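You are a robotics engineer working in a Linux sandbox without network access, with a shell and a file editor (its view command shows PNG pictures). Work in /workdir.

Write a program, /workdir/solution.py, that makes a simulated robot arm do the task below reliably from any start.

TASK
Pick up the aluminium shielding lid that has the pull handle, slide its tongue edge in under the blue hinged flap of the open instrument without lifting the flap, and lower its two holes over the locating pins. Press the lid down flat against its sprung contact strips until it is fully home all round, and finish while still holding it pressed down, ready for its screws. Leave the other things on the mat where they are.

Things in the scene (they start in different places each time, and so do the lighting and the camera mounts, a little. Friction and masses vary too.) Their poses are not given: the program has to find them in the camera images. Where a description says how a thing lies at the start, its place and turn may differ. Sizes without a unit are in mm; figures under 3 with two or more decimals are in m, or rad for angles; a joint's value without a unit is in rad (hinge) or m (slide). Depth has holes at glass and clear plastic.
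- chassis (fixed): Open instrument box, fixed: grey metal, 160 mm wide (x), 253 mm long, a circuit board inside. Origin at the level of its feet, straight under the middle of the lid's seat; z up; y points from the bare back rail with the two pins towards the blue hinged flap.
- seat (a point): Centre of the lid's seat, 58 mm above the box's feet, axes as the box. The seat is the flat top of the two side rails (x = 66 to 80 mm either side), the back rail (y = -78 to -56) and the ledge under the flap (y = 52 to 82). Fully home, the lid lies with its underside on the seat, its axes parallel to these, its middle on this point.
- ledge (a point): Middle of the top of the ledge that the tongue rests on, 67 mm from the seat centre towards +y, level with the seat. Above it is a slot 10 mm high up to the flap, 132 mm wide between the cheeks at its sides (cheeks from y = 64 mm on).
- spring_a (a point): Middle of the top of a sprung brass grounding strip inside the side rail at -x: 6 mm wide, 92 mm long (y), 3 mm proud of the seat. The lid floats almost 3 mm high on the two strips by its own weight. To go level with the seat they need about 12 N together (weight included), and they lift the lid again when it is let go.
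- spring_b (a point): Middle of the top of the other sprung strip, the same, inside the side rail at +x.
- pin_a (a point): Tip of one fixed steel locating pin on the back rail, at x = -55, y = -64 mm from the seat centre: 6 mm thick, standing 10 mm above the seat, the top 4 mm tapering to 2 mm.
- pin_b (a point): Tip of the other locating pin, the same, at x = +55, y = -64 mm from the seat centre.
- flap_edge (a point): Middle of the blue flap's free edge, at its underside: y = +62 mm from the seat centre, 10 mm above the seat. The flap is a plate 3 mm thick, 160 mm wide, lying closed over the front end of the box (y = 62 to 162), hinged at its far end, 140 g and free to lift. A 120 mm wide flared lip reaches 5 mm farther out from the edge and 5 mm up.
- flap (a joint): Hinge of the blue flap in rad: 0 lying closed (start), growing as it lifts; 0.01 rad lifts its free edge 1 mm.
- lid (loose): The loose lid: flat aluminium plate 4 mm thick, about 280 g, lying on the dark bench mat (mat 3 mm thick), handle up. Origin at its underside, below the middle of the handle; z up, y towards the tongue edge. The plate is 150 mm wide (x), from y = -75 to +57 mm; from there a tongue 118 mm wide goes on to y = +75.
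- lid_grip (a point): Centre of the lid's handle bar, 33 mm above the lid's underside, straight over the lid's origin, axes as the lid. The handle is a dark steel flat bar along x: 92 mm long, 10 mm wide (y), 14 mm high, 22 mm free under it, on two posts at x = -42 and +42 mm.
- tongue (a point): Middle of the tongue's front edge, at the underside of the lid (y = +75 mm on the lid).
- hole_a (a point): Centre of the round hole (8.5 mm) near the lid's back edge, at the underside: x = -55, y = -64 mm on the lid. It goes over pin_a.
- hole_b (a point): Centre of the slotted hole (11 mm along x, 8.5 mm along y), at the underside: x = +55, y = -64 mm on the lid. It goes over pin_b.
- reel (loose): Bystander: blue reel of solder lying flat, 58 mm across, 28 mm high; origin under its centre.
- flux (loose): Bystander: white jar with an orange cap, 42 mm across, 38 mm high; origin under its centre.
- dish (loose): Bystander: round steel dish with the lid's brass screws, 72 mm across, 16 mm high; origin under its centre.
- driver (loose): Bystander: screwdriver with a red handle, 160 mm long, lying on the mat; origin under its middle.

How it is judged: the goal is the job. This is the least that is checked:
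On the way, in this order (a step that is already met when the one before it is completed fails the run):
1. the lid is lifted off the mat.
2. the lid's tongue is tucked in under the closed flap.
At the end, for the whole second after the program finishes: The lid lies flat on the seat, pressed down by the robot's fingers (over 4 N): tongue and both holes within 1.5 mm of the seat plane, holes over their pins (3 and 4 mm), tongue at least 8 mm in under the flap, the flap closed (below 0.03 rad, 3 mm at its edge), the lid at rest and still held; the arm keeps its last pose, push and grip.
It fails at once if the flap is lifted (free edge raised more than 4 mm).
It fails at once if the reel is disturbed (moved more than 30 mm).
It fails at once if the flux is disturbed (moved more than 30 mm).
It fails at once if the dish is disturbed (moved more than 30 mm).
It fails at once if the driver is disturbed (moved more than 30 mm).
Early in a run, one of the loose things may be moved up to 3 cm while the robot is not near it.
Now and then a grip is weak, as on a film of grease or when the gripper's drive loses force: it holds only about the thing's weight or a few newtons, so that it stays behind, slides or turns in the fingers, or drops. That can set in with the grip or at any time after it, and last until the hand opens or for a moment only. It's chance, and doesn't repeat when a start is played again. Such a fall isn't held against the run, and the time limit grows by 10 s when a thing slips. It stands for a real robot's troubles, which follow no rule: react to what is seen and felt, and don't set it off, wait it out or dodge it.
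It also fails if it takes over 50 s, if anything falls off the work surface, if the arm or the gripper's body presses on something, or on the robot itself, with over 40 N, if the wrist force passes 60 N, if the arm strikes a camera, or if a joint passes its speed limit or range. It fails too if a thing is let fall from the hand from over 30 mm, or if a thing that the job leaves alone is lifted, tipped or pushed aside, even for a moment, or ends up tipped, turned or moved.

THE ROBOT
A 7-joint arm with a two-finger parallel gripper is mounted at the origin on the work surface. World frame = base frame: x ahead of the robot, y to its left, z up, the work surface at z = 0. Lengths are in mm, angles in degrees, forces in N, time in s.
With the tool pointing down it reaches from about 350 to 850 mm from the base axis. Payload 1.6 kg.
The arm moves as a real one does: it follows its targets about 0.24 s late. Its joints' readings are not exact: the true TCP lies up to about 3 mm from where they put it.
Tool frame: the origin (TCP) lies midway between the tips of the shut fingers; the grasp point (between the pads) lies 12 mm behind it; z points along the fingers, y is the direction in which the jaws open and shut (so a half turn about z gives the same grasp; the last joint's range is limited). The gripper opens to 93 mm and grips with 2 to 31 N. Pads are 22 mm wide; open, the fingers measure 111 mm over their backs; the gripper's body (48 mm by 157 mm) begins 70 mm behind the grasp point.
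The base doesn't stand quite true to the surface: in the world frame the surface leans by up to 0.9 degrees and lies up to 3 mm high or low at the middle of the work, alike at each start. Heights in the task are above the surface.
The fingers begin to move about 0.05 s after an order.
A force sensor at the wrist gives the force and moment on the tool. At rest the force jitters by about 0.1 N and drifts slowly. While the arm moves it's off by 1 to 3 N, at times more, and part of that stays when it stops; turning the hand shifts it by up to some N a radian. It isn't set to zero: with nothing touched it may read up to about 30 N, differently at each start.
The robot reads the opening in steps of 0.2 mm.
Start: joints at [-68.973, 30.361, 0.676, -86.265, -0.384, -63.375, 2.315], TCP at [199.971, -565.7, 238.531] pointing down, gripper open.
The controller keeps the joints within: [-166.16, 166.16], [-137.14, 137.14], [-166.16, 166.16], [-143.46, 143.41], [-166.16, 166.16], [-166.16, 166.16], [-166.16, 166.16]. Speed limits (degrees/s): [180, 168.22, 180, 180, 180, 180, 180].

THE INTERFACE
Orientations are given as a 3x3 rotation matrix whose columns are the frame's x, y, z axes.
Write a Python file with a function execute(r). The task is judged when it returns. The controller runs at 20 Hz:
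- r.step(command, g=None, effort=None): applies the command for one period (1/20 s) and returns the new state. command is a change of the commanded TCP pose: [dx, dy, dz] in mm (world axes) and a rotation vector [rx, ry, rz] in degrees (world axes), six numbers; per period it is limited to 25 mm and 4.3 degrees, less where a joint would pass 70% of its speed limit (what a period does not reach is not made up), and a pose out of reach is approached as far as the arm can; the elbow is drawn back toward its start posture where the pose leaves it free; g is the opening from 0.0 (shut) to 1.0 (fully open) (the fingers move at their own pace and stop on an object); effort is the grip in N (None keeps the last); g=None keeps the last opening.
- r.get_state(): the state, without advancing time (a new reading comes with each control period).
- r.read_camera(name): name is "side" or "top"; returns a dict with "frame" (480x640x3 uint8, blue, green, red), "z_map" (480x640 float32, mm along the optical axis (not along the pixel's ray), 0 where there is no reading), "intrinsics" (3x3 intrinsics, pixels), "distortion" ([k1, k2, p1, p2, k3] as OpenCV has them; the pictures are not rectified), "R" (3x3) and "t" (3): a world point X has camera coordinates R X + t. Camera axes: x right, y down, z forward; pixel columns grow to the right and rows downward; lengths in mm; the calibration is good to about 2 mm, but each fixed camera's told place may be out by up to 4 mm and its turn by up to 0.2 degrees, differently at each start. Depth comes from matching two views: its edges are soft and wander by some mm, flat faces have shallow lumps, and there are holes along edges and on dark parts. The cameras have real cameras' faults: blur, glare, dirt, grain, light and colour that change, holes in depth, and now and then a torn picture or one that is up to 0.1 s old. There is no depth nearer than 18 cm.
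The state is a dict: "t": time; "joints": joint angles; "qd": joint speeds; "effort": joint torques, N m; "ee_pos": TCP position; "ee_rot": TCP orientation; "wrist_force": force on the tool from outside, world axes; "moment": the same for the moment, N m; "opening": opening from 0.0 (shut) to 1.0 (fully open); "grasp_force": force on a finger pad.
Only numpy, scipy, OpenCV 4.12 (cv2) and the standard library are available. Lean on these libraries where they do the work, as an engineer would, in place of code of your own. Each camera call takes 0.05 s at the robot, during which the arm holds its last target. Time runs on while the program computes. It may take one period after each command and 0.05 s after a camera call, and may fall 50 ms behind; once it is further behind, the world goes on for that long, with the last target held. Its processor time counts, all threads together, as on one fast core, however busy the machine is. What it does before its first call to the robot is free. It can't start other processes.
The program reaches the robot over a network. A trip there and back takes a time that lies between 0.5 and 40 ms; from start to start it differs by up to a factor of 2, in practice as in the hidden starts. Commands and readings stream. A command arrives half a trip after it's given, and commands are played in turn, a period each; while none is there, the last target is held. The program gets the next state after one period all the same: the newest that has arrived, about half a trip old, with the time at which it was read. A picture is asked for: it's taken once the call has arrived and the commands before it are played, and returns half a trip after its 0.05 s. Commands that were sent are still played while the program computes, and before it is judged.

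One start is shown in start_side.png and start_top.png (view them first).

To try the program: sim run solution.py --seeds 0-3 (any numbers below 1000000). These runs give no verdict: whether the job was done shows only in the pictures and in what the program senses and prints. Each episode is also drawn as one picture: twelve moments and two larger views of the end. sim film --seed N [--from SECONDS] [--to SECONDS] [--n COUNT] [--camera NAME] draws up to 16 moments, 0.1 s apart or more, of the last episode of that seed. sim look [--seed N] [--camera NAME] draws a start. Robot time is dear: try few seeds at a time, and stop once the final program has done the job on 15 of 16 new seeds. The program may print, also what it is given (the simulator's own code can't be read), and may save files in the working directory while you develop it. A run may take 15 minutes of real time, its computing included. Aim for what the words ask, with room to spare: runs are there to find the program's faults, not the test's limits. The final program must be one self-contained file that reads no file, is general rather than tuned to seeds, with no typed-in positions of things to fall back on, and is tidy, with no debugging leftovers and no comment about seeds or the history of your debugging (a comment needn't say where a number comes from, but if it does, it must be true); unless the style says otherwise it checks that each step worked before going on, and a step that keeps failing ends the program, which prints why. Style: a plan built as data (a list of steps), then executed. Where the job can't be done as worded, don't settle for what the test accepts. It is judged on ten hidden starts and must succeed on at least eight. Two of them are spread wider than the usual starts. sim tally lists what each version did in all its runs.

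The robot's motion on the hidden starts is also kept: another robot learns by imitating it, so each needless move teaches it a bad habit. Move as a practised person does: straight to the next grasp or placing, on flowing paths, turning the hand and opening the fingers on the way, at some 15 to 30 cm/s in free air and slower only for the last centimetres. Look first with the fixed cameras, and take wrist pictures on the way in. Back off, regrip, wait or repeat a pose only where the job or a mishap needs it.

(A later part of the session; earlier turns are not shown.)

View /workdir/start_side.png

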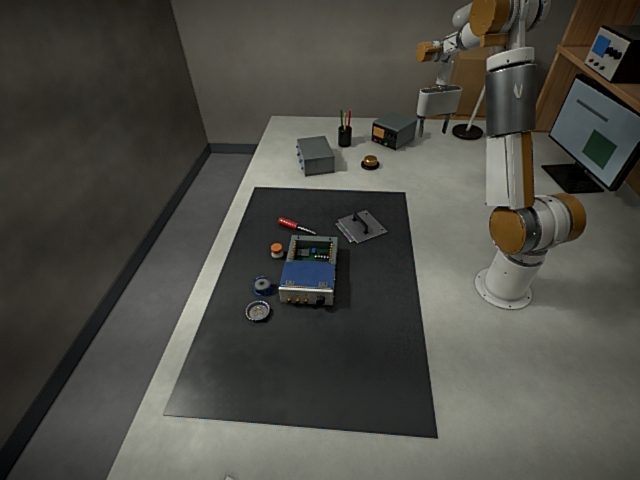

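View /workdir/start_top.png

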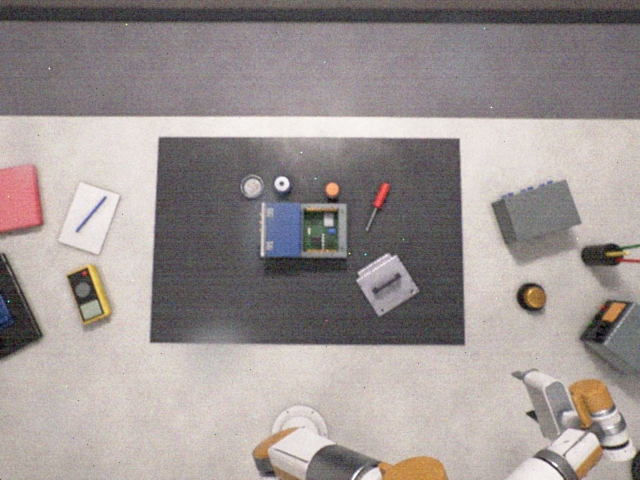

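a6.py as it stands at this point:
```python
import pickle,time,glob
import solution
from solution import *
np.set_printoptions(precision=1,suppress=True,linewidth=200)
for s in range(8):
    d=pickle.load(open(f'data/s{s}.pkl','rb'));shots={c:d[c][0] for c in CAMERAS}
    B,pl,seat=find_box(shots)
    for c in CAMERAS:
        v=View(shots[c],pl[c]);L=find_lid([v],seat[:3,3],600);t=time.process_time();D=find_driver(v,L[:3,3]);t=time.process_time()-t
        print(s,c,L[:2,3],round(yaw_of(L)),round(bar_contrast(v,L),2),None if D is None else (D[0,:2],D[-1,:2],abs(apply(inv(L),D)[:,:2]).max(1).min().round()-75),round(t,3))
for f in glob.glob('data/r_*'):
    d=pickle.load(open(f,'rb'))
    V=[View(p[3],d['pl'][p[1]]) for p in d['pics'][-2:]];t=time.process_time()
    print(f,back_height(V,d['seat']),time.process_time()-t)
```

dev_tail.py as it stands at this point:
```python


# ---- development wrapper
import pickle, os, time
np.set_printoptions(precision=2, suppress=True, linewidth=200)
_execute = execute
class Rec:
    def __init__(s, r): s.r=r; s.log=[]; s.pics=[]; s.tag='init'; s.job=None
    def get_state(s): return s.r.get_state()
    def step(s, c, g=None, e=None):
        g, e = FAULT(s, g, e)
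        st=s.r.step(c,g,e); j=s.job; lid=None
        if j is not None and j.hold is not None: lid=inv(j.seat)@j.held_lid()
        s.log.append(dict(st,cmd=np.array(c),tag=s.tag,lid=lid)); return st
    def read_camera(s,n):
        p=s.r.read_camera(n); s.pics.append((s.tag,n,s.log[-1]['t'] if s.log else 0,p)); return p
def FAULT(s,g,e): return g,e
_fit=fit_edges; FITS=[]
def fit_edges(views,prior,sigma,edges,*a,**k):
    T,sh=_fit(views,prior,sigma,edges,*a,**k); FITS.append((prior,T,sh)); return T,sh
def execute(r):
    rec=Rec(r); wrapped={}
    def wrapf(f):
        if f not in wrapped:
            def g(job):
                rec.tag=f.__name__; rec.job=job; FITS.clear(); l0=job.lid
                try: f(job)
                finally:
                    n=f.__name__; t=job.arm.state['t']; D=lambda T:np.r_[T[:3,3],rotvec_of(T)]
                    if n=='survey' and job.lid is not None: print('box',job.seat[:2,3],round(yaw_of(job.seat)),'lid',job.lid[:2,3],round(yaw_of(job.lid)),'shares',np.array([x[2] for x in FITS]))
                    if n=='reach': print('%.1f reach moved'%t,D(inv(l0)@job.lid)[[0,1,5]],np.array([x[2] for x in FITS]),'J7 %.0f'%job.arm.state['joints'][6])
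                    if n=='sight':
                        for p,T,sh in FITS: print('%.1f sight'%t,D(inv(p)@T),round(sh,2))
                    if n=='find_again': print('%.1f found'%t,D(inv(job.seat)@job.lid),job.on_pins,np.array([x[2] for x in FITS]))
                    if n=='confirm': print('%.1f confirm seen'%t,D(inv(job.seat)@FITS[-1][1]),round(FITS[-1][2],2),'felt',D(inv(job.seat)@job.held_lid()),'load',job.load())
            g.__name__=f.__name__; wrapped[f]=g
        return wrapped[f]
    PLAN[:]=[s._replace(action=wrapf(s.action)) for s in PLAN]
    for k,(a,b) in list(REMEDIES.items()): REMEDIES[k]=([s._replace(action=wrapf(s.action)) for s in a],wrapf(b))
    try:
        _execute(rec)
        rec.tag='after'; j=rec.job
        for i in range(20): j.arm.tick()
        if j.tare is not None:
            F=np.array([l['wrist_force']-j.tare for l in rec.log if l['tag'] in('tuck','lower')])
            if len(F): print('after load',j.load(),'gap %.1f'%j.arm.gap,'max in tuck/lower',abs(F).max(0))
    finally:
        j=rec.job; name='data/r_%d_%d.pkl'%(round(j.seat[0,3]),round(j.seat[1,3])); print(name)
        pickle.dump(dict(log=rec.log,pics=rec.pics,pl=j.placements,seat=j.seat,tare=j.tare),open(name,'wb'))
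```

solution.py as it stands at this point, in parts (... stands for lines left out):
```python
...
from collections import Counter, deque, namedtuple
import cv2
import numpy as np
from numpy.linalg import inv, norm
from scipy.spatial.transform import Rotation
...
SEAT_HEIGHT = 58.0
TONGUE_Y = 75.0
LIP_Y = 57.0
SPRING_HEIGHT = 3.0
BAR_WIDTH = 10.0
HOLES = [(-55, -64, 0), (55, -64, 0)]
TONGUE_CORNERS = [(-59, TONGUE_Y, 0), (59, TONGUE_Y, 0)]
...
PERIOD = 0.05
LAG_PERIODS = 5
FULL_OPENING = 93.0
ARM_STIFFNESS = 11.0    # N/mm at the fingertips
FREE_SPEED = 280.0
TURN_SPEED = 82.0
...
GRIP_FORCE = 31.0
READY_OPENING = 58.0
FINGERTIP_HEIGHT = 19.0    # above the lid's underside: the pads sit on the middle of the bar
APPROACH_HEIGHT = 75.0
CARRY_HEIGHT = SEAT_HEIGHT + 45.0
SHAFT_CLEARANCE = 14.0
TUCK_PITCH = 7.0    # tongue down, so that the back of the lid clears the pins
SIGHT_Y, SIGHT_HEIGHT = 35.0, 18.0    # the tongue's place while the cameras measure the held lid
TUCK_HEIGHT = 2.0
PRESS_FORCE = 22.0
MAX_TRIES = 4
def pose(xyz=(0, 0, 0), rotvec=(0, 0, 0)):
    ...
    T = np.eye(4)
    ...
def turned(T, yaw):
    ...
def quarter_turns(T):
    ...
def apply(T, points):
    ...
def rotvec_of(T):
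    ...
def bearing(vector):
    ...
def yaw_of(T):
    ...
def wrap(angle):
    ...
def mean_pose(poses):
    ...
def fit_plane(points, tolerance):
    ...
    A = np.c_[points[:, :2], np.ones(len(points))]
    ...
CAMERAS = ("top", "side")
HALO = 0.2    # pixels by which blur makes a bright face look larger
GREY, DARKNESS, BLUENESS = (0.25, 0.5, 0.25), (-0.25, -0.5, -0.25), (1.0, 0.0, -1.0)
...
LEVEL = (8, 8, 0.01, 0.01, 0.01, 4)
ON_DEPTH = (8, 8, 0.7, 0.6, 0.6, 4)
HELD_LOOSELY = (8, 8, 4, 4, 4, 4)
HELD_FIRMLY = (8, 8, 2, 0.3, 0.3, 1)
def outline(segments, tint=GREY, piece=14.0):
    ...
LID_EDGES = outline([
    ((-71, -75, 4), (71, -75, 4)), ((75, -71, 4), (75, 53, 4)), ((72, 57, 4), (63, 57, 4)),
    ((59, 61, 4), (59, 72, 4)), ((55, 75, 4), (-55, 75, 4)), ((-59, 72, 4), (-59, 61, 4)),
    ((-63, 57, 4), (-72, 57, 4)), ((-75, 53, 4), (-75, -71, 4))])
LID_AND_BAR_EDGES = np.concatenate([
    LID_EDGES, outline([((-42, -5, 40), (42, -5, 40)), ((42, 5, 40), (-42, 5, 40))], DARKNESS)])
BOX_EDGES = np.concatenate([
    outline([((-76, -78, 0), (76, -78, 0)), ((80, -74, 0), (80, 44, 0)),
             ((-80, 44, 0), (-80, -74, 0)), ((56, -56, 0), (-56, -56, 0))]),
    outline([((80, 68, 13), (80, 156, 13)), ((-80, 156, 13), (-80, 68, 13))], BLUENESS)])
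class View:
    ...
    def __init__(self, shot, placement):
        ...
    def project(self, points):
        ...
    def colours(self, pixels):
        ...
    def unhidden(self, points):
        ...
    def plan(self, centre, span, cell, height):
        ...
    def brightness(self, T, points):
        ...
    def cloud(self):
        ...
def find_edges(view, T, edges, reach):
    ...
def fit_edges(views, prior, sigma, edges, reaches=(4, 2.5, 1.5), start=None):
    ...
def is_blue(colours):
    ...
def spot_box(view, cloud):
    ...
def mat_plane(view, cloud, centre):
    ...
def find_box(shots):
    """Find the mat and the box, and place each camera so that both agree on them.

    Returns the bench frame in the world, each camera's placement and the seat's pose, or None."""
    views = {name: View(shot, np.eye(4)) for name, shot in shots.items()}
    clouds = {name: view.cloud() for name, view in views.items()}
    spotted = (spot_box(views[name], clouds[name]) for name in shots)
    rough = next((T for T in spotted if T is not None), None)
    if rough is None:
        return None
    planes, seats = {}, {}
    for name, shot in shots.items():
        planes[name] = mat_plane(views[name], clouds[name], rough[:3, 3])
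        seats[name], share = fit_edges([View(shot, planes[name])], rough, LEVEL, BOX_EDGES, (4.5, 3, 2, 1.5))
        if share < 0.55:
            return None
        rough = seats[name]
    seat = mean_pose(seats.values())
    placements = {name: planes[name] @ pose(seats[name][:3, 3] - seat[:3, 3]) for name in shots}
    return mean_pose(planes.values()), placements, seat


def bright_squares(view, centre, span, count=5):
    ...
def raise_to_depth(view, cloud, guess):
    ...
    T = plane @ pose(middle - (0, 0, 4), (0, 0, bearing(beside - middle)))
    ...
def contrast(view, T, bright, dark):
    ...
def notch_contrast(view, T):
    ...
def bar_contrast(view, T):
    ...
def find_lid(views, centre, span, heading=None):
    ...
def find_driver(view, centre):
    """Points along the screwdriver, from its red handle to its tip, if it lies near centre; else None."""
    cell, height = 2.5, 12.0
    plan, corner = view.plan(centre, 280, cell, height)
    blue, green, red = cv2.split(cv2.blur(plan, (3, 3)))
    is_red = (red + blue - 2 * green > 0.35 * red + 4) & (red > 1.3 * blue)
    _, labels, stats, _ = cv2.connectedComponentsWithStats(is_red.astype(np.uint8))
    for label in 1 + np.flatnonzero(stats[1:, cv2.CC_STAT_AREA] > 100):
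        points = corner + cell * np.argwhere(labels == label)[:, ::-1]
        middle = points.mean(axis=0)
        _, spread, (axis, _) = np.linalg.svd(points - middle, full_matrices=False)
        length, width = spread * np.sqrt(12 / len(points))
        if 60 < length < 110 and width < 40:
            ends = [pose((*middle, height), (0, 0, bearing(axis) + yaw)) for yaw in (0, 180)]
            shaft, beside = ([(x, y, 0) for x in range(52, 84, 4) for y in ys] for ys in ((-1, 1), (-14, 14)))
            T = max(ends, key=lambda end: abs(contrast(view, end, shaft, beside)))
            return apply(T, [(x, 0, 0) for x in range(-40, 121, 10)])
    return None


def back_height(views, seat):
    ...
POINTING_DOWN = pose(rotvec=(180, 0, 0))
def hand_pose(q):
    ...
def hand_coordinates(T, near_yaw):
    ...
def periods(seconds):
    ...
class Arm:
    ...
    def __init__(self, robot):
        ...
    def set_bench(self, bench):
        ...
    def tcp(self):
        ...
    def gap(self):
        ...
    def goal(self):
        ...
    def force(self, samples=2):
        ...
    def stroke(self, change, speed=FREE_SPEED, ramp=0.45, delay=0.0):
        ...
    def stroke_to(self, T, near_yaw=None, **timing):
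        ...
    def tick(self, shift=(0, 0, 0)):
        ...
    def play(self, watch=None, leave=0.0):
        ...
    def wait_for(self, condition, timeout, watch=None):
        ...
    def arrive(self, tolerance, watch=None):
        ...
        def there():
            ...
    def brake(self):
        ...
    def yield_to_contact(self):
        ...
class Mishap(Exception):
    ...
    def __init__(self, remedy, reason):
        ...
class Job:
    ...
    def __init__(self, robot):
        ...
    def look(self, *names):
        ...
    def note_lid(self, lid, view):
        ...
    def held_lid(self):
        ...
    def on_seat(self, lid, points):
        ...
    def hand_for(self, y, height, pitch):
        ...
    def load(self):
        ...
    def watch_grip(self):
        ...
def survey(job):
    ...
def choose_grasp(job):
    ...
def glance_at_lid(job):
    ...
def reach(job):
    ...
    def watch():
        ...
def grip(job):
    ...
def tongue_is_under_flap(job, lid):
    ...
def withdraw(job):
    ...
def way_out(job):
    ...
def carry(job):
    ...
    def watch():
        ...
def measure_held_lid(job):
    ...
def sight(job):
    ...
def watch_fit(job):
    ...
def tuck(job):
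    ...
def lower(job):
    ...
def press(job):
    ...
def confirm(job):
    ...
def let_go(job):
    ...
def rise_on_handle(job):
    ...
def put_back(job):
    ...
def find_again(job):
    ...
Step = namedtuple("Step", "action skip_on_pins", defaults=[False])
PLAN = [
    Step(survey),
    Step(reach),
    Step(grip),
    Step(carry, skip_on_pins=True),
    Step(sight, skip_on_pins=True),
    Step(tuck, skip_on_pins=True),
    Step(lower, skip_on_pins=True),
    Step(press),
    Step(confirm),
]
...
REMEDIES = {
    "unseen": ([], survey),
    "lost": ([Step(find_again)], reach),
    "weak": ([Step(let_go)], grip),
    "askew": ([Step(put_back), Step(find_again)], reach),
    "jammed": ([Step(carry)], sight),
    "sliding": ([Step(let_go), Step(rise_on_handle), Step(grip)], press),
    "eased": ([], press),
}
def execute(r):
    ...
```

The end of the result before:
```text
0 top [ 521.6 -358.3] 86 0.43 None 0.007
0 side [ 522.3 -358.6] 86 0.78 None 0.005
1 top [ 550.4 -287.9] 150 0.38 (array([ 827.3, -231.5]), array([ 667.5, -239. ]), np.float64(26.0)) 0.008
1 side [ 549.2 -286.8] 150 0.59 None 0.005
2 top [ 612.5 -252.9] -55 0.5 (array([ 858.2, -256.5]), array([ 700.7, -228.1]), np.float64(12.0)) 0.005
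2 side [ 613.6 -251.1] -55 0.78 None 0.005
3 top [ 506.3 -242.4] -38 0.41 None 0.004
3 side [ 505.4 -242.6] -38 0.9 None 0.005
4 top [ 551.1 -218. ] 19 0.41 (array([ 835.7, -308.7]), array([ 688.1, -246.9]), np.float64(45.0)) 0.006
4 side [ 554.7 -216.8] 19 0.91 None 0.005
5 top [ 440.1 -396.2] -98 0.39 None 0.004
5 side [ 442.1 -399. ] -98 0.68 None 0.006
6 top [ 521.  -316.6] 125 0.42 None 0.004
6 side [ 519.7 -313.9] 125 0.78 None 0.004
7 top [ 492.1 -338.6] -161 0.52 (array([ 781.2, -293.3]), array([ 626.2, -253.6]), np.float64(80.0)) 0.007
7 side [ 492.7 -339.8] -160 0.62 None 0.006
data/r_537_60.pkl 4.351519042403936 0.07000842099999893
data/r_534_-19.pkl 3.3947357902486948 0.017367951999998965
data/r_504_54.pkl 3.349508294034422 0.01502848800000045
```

```bash
cd /workdir; cat > a7.py <<'E'
import pickle
from solution import *
o=[]
for s in (1,2,4,7):
    d=pickle.load(open(f'data/s{s}.pkl','rb'));shots={c:d[c][0] for c in CAMERAS}
    B,pl,seat=find_box(shots);v=View(shots['side'],pl['side'])
    plan,corner=v.plan((750,-220),140,2.5,12)
    blue, green, red = cv2.split(cv2.blur(plan, (3, 3)))
    m=(red + blue - 2 * green > 0.35 * red + 4) & (red > 1.3 * blue)
    _, labels, stats, _ = cv2.connectedComponentsWithStats(m.astype(np.uint8))
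    for l in 1+np.flatnonzero(stats[1:,4]>60):
        p=2.5*np.argwhere(labels==l);print(s,len(p),np.linalg.svd(p-p.mean(0))[1]*np.sqrt(12/len(p)),plan[labels==l].mean(0))
    o.append(np.vstack([plan,np.dstack([m*255]*3)]))
cv2.imwrite('v.png',cv2.resize(np.hstack(o).clip(0,255).astype(np.uint8),None,fx=3,fy=3))
E
python3 a7.py
```

View /workdir/v.png

```text
1 705 [86.10465909 49.64713022] [28.234695 29.584026 91.79694 ]
2 642 [86.2152347 45.4049884] [ 56.00191   54.544758 132.35457 ]
4 623 [92.528864   40.88294237] [ 4.2371807  6.2248673 43.83506  ]
7 524 [82.62731133 42.59737907] [ 79.45919  86.07634 186.83597]
```

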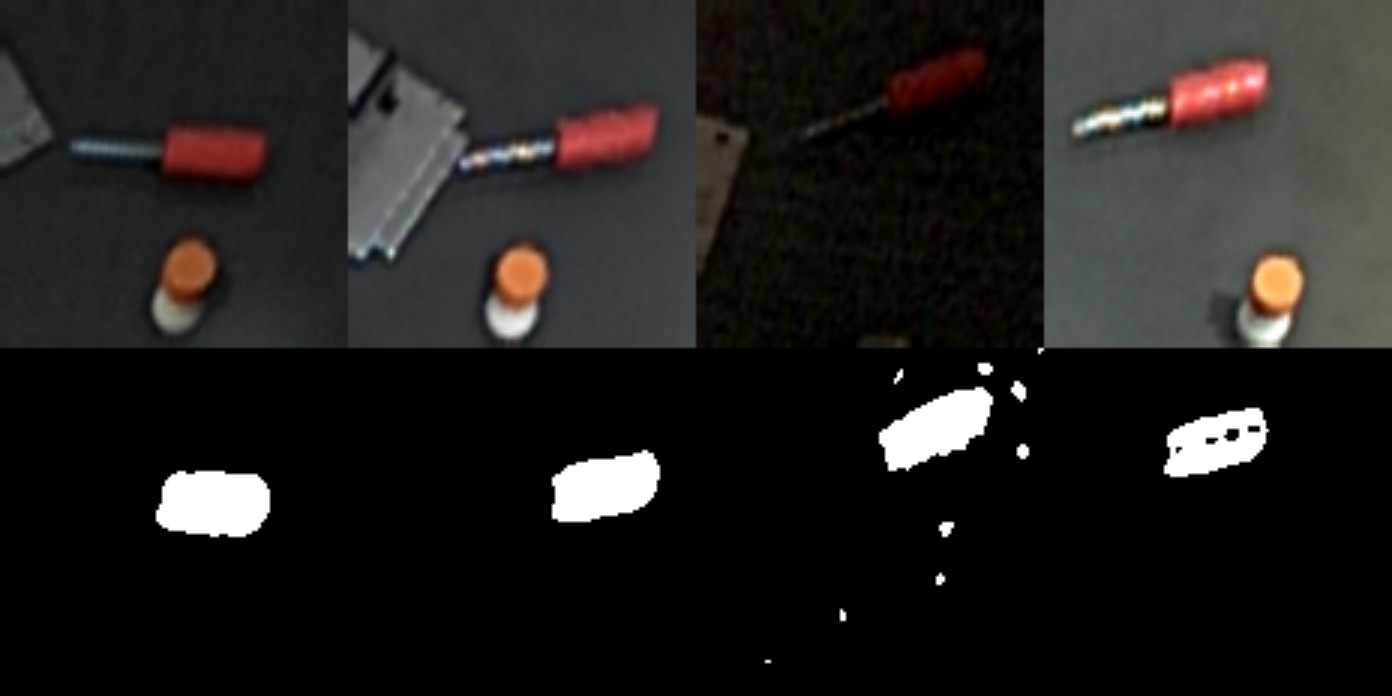

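```bash
cd /workdir; python3 - <<'E'
s=open('solution.py').read()
i=s.index("        if 60 < length < 110 and width < 40:");j=s.index("    return None",i)
s=s[:i]+'''        if 60 < length < 110 and width < 0.7 * length:
            # The shaft is the bright line that leaves one end of the handle.
            ends = [pose((*middle, height), (0, 0, bearing(axis) + end + skew))
                    for end in (0, 180) for skew in np.arange(-14, 15, 2)]
            probes = [[(x, y, 0) for x in range(52, 96, 8)] for y in (0, -13, 13)]
            pixels = view.project(np.array([apply(T, probes) for T in ends]))
            shaft, left, right = view.colours(pixels.reshape(len(ends), -1, 2)).reshape(len(ends), 3, -1).mean(axis=2).T
            return apply(ends[np.argmax(2 * shaft - left - right)], [(x, 0, 0) for x in range(-40, 121, 10)])
'''+s[j:]
s=s.replace("view.plan(centre, 280, cell, height)","view.plan(centre, 320, cell, height)")
open('solution.py','w').write(s)
E
python3 a6.py
python3 - <<'E'
s=open('/workdir/dev_tail.py').read()
s=s.replace("""print('%.1f confirm seen'%t,D(inv(job.seat)@FITS[-1][1]),round(FITS[-1][2],2),'felt'""","""print('%.1f confirm back'%t,round(back_height([View(p[3],job.placements[p[1]]) for p in rec.pics[-2:]],job.seat),1),'felt'""")
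s=s.replace("'J7 %.0f'%job.arm.state['joints'][6])","'J7 %.0f'%job.arm.state['joints'][6],'slide',way_out(job)[:2])")
open('/workdir/dev_tail.py','w').write(s)
E
cat > chk.py <<'E'
# before/after comparison of the mat for each run, plus the final close-ups
import sys,pickle
from solution import *
rows=[]
for f in sys.argv[1:]:
    d=pickle.load(open(f,'rb'));V={c:[View(p[3],d['pl'][c]) for p in d['pics'] if p[1]==c] for c in CAMERAS}
    a,b=[v.plan((700,-30),330,2.2,15)[0][:,100:260].mean(2) for v in (V['top'][0],V['top'][-1])]
    b=b*np.median(a)/np.median(b);k=70/np.median(a)
    row=[cv2.resize(np.dstack([a,a,b]).transpose(1,0,2)*k,(570,300))]
    for c in CAMERAS:
        v=V[c][-1];u=v.project(d['seat'][None,:3,3])[0].astype(int);im=v.image[u[1]-37:u[1]+38,u[0]-37:u[0]+38]
        row.append(cv2.resize(im*110/im.mean(),None,fx=4,fy=4,interpolation=cv2.INTER_CUBIC))
    im=np.hstack(row).clip(0,255).astype(np.uint8).copy();cv2.putText(im,f[5:],(5,15),0,.5,(0,255,255));rows.append(im)
if len(rows)>4:
    if len(rows)%2: rows.append(rows[0]*0)
    rows=[np.hstack(rows[i:i+2]) for i in range(0,len(rows),2)]
cv2.imwrite('v.png',np.vstack(rows))
E
rm data/r_*; cat solution.py dev_tail.py > dev.py; sim run dev.py --seeds 2-5; python3 chk.py data/r_*
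```

View /workdir/v.png

```text
0 top [ 521.6 -358.3] 86 0.43 (array([ 845.6, -230.8]), array([ 687.5, -206.1]), np.float64(89.0)) 0.011
0 side [ 522.3 -358.6] 86 0.78 (array([ 845.7, -231.6]), array([ 687.3, -208.4]), np.float64(87.0)) 0.009
1 top [ 550.4 -287.9] 150 0.38 (array([ 826.2, -229.9]), array([ 666.8, -243.6]), np.float64(22.0)) 0.01
1 side [ 549.2 -286.8] 150 0.59 (array([ 823.3, -233.2]), array([ 663.5, -242.5]), np.float64(21.0)) 0.01
2 top [ 612.5 -252.9] -55 0.5 (array([ 858.2, -256.5]), array([ 700.7, -228.1]), np.float64(12.0)) 0.009
2 side [ 613.6 -251.1] -55 0.78 (array([ 858.5, -254. ]), array([ 700. , -232.6]), np.float64(7.0)) 0.009
3 top [ 506.3 -242.4] -38 0.41 None 0.007
3 side [ 505.4 -242.6] -38 0.9 None 0.005
4 top [ 551.1 -218. ] 19 0.41 (array([ 838.1, -308.7]), array([ 689.5, -249.5]), np.float64(45.0)) 0.008
4 side [ 554.7 -216.8] 19 0.91 (array([ 842. , -313.6]), array([ 694.7, -251.1]), np.float64(46.0)) 0.008
5 top [ 440.1 -396.2] -98 0.39 None 0.006
5 side [ 442.1 -399. ] -98 0.68 None 0.007
6 top [ 521.  -316.6] 125 0.42 (array([ 841.9, -225.8]), array([ 686.3, -263.3]), np.float64(91.0)) 0.009
6 side [ 519.7 -313.9] 125 0.78 (array([ 839.7, -228.8]), array([ 683.9, -265.1]), np.float64(88.0)) 0.009
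7 top [ 492.1 -338.6] -161 0.52 (array([ 786.7, -293.4]), array([ 630.8, -257.4]), np.float64(83.0)) 0.009
7 side [ 492.7 -339.8] -160 0.62 (array([ 786.8, -293.8]), array([ 630.1, -261.4]), np.float64(81.0)) 0.008
data/r_537_60.pkl 4.351519042403936 0.019984217000000193
data/r_534_-19.pkl 3.3947357902486948 0.026180400000000326
data/r_504_54.pkl 3.349508294034422 0.015289145999999754
seed 2: ran (13.24 s, 0.21 s of it while the program computed)
  peaks (forces smoothed over 0.04 s; joint_speed as a share of its limit): {'wrist_N': 19.32, 'joint_speed': 0.16}
  printed:
    box [503.7   53.91] -14 lid [ 612.48 -252.96] -55 shares [1.  1.  0.9 1. ]
    3.5 reach moved [-0.95 20.02  0.07] [0.97] J7 40 slide [-20.81 -14.35]
    7.2 sight [ 4.37  2.3  -3.4  -0.82  0.69 -0.47] 0.96
    7.2 sight [ 4.25  2.34 -2.75 -0.19  0.19 -0.31] 0.95
    7.2 sight [ 0.33  0.5   0.06 -0.11  0.91 -0.11] 0.94
    7.2 sight [ 0.29  0.43  0.07 -0.14  0.17 -0.05] 0.96
    10.9 confirm back 3.8 felt [ 0.6   0.19 -1.31  0.03 -0.11  0.  ] load [-3.35  1.85 22.12]
    The lid is home and held down with 22 N.
    after load [-3.29  1.77 22.31] gap 9.9 max in tuck/lower [0.91 0.84 1.04]
    data/r_504_54.pkl
seed 3: ran (12.4 s, 0.19 s of it while the program computed)
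  peaks (forces smoothed over 0.04 s; joint_speed as a share of its limit): {'wrist_N': 19.02, 'joint_speed': 0.17}
  printed:
    box [540.04 110.35] 3 lid [ 506.33 -242.3 ] -38 shares [1.  1.  0.9 1. ]
    3.3 reach moved [20.7   5.93  0.14] [1.] J7 19 slide [0. 0.]
    6.5 sight [-0.33 -2.39 -2.4  -1.02  0.01 -0.53] 0.96
    6.5 sight [-0.25 -2.32 -2.22 -0.29 -0.   -0.5 ] 0.94
    10.1 confirm back 2.5 felt [ 0.64 -0.12  0.17  0.03 -0.15 -0.01] load [-4.05  0.44 21.6 ]
    The lid is home and held down with 22 N.
    after load [-3.9   0.48 21.58] gap 9.9 max in tuck/lower [0.77 0.69 2.05]
    data/r_540_110.pkl
seed 4: ran (12.86 s, 0.23 s of it while the program computed)
  peaks (forces smoothed over 0.04 s; joint_speed as a share of its limit): {'wrist_N': 20.52, 'joint_speed': 0.31}
  printed:
    box [498.02 158.7 ] -15 lid [ 551.04 -218.02] 19 shares [1.   0.85 1.   1.  ]
    3.5 reach moved [ 3.76 -0.42  0.08] [1.] J7 -28 slide [-0. -0.]
    7.0 sight [-1.33 -1.15 -0.45 -0.1   0.39 -0.24] 0.96
    7.0 sight [-1.37 -1.15 -0.33 -0.08  0.1  -0.21] 0.96
    10.5 confirm back 4.9 felt [ 0.42  0.2   0.57  0.08 -0.07 -0.  ] load [-4.64  0.22 22.17]
    The lid is home and held down with 22 N.
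    after load [-4.4   0.55 22.61] gap 9.9 max in tuck/lower [0.86 0.96 2.92]
    data/r_498_159.pkl
seed 5: ran (12.52 s, 0.23 s of it while the program computed)
  peaks (forces smoothed over 0.04 s; joint_speed as a share of its limit): {'wrist_N': 18.3, 'joint_speed': 0.25}
  printed:
    box [615.84  51.8 ] -8 lid [ 440.09 -396.13] -98 shares [1.   0.98 0.8  1.  ]
    2.8 reach moved [2.3  2.41 0.18] [0.97] J7 55 slide [0. 0.]
    6.5 sight [-0.18 -0.6   0.17 -0.68  0.29 -0.39] 1.0
    6.5 sight [-0.28 -0.53  0.39 -0.18  0.11 -0.26] 1.0
    10.2 confirm back 4.9 felt [ 0.85  0.03  0.38  0.03 -0.17  0.  ] load [-3.7   0.7  21.08]
    The lid is home and held down with 21 N.
    after load [-3.69  0.74 21.39] gap 9.9 max in tuck/lower [0.91 0.61 2.92]
    data/r_616_52.pkl
seed 2 drawn, picture: /workdir/pics/film_17_2.png
seed 3 drawn, picture: /workdir/pics/film_17_3.png
seed 4 drawn, picture: /workdir/pics/film_17_4.png
seed 5 drawn, picture: /workdir/pics/film_17_5.png
4 run
```

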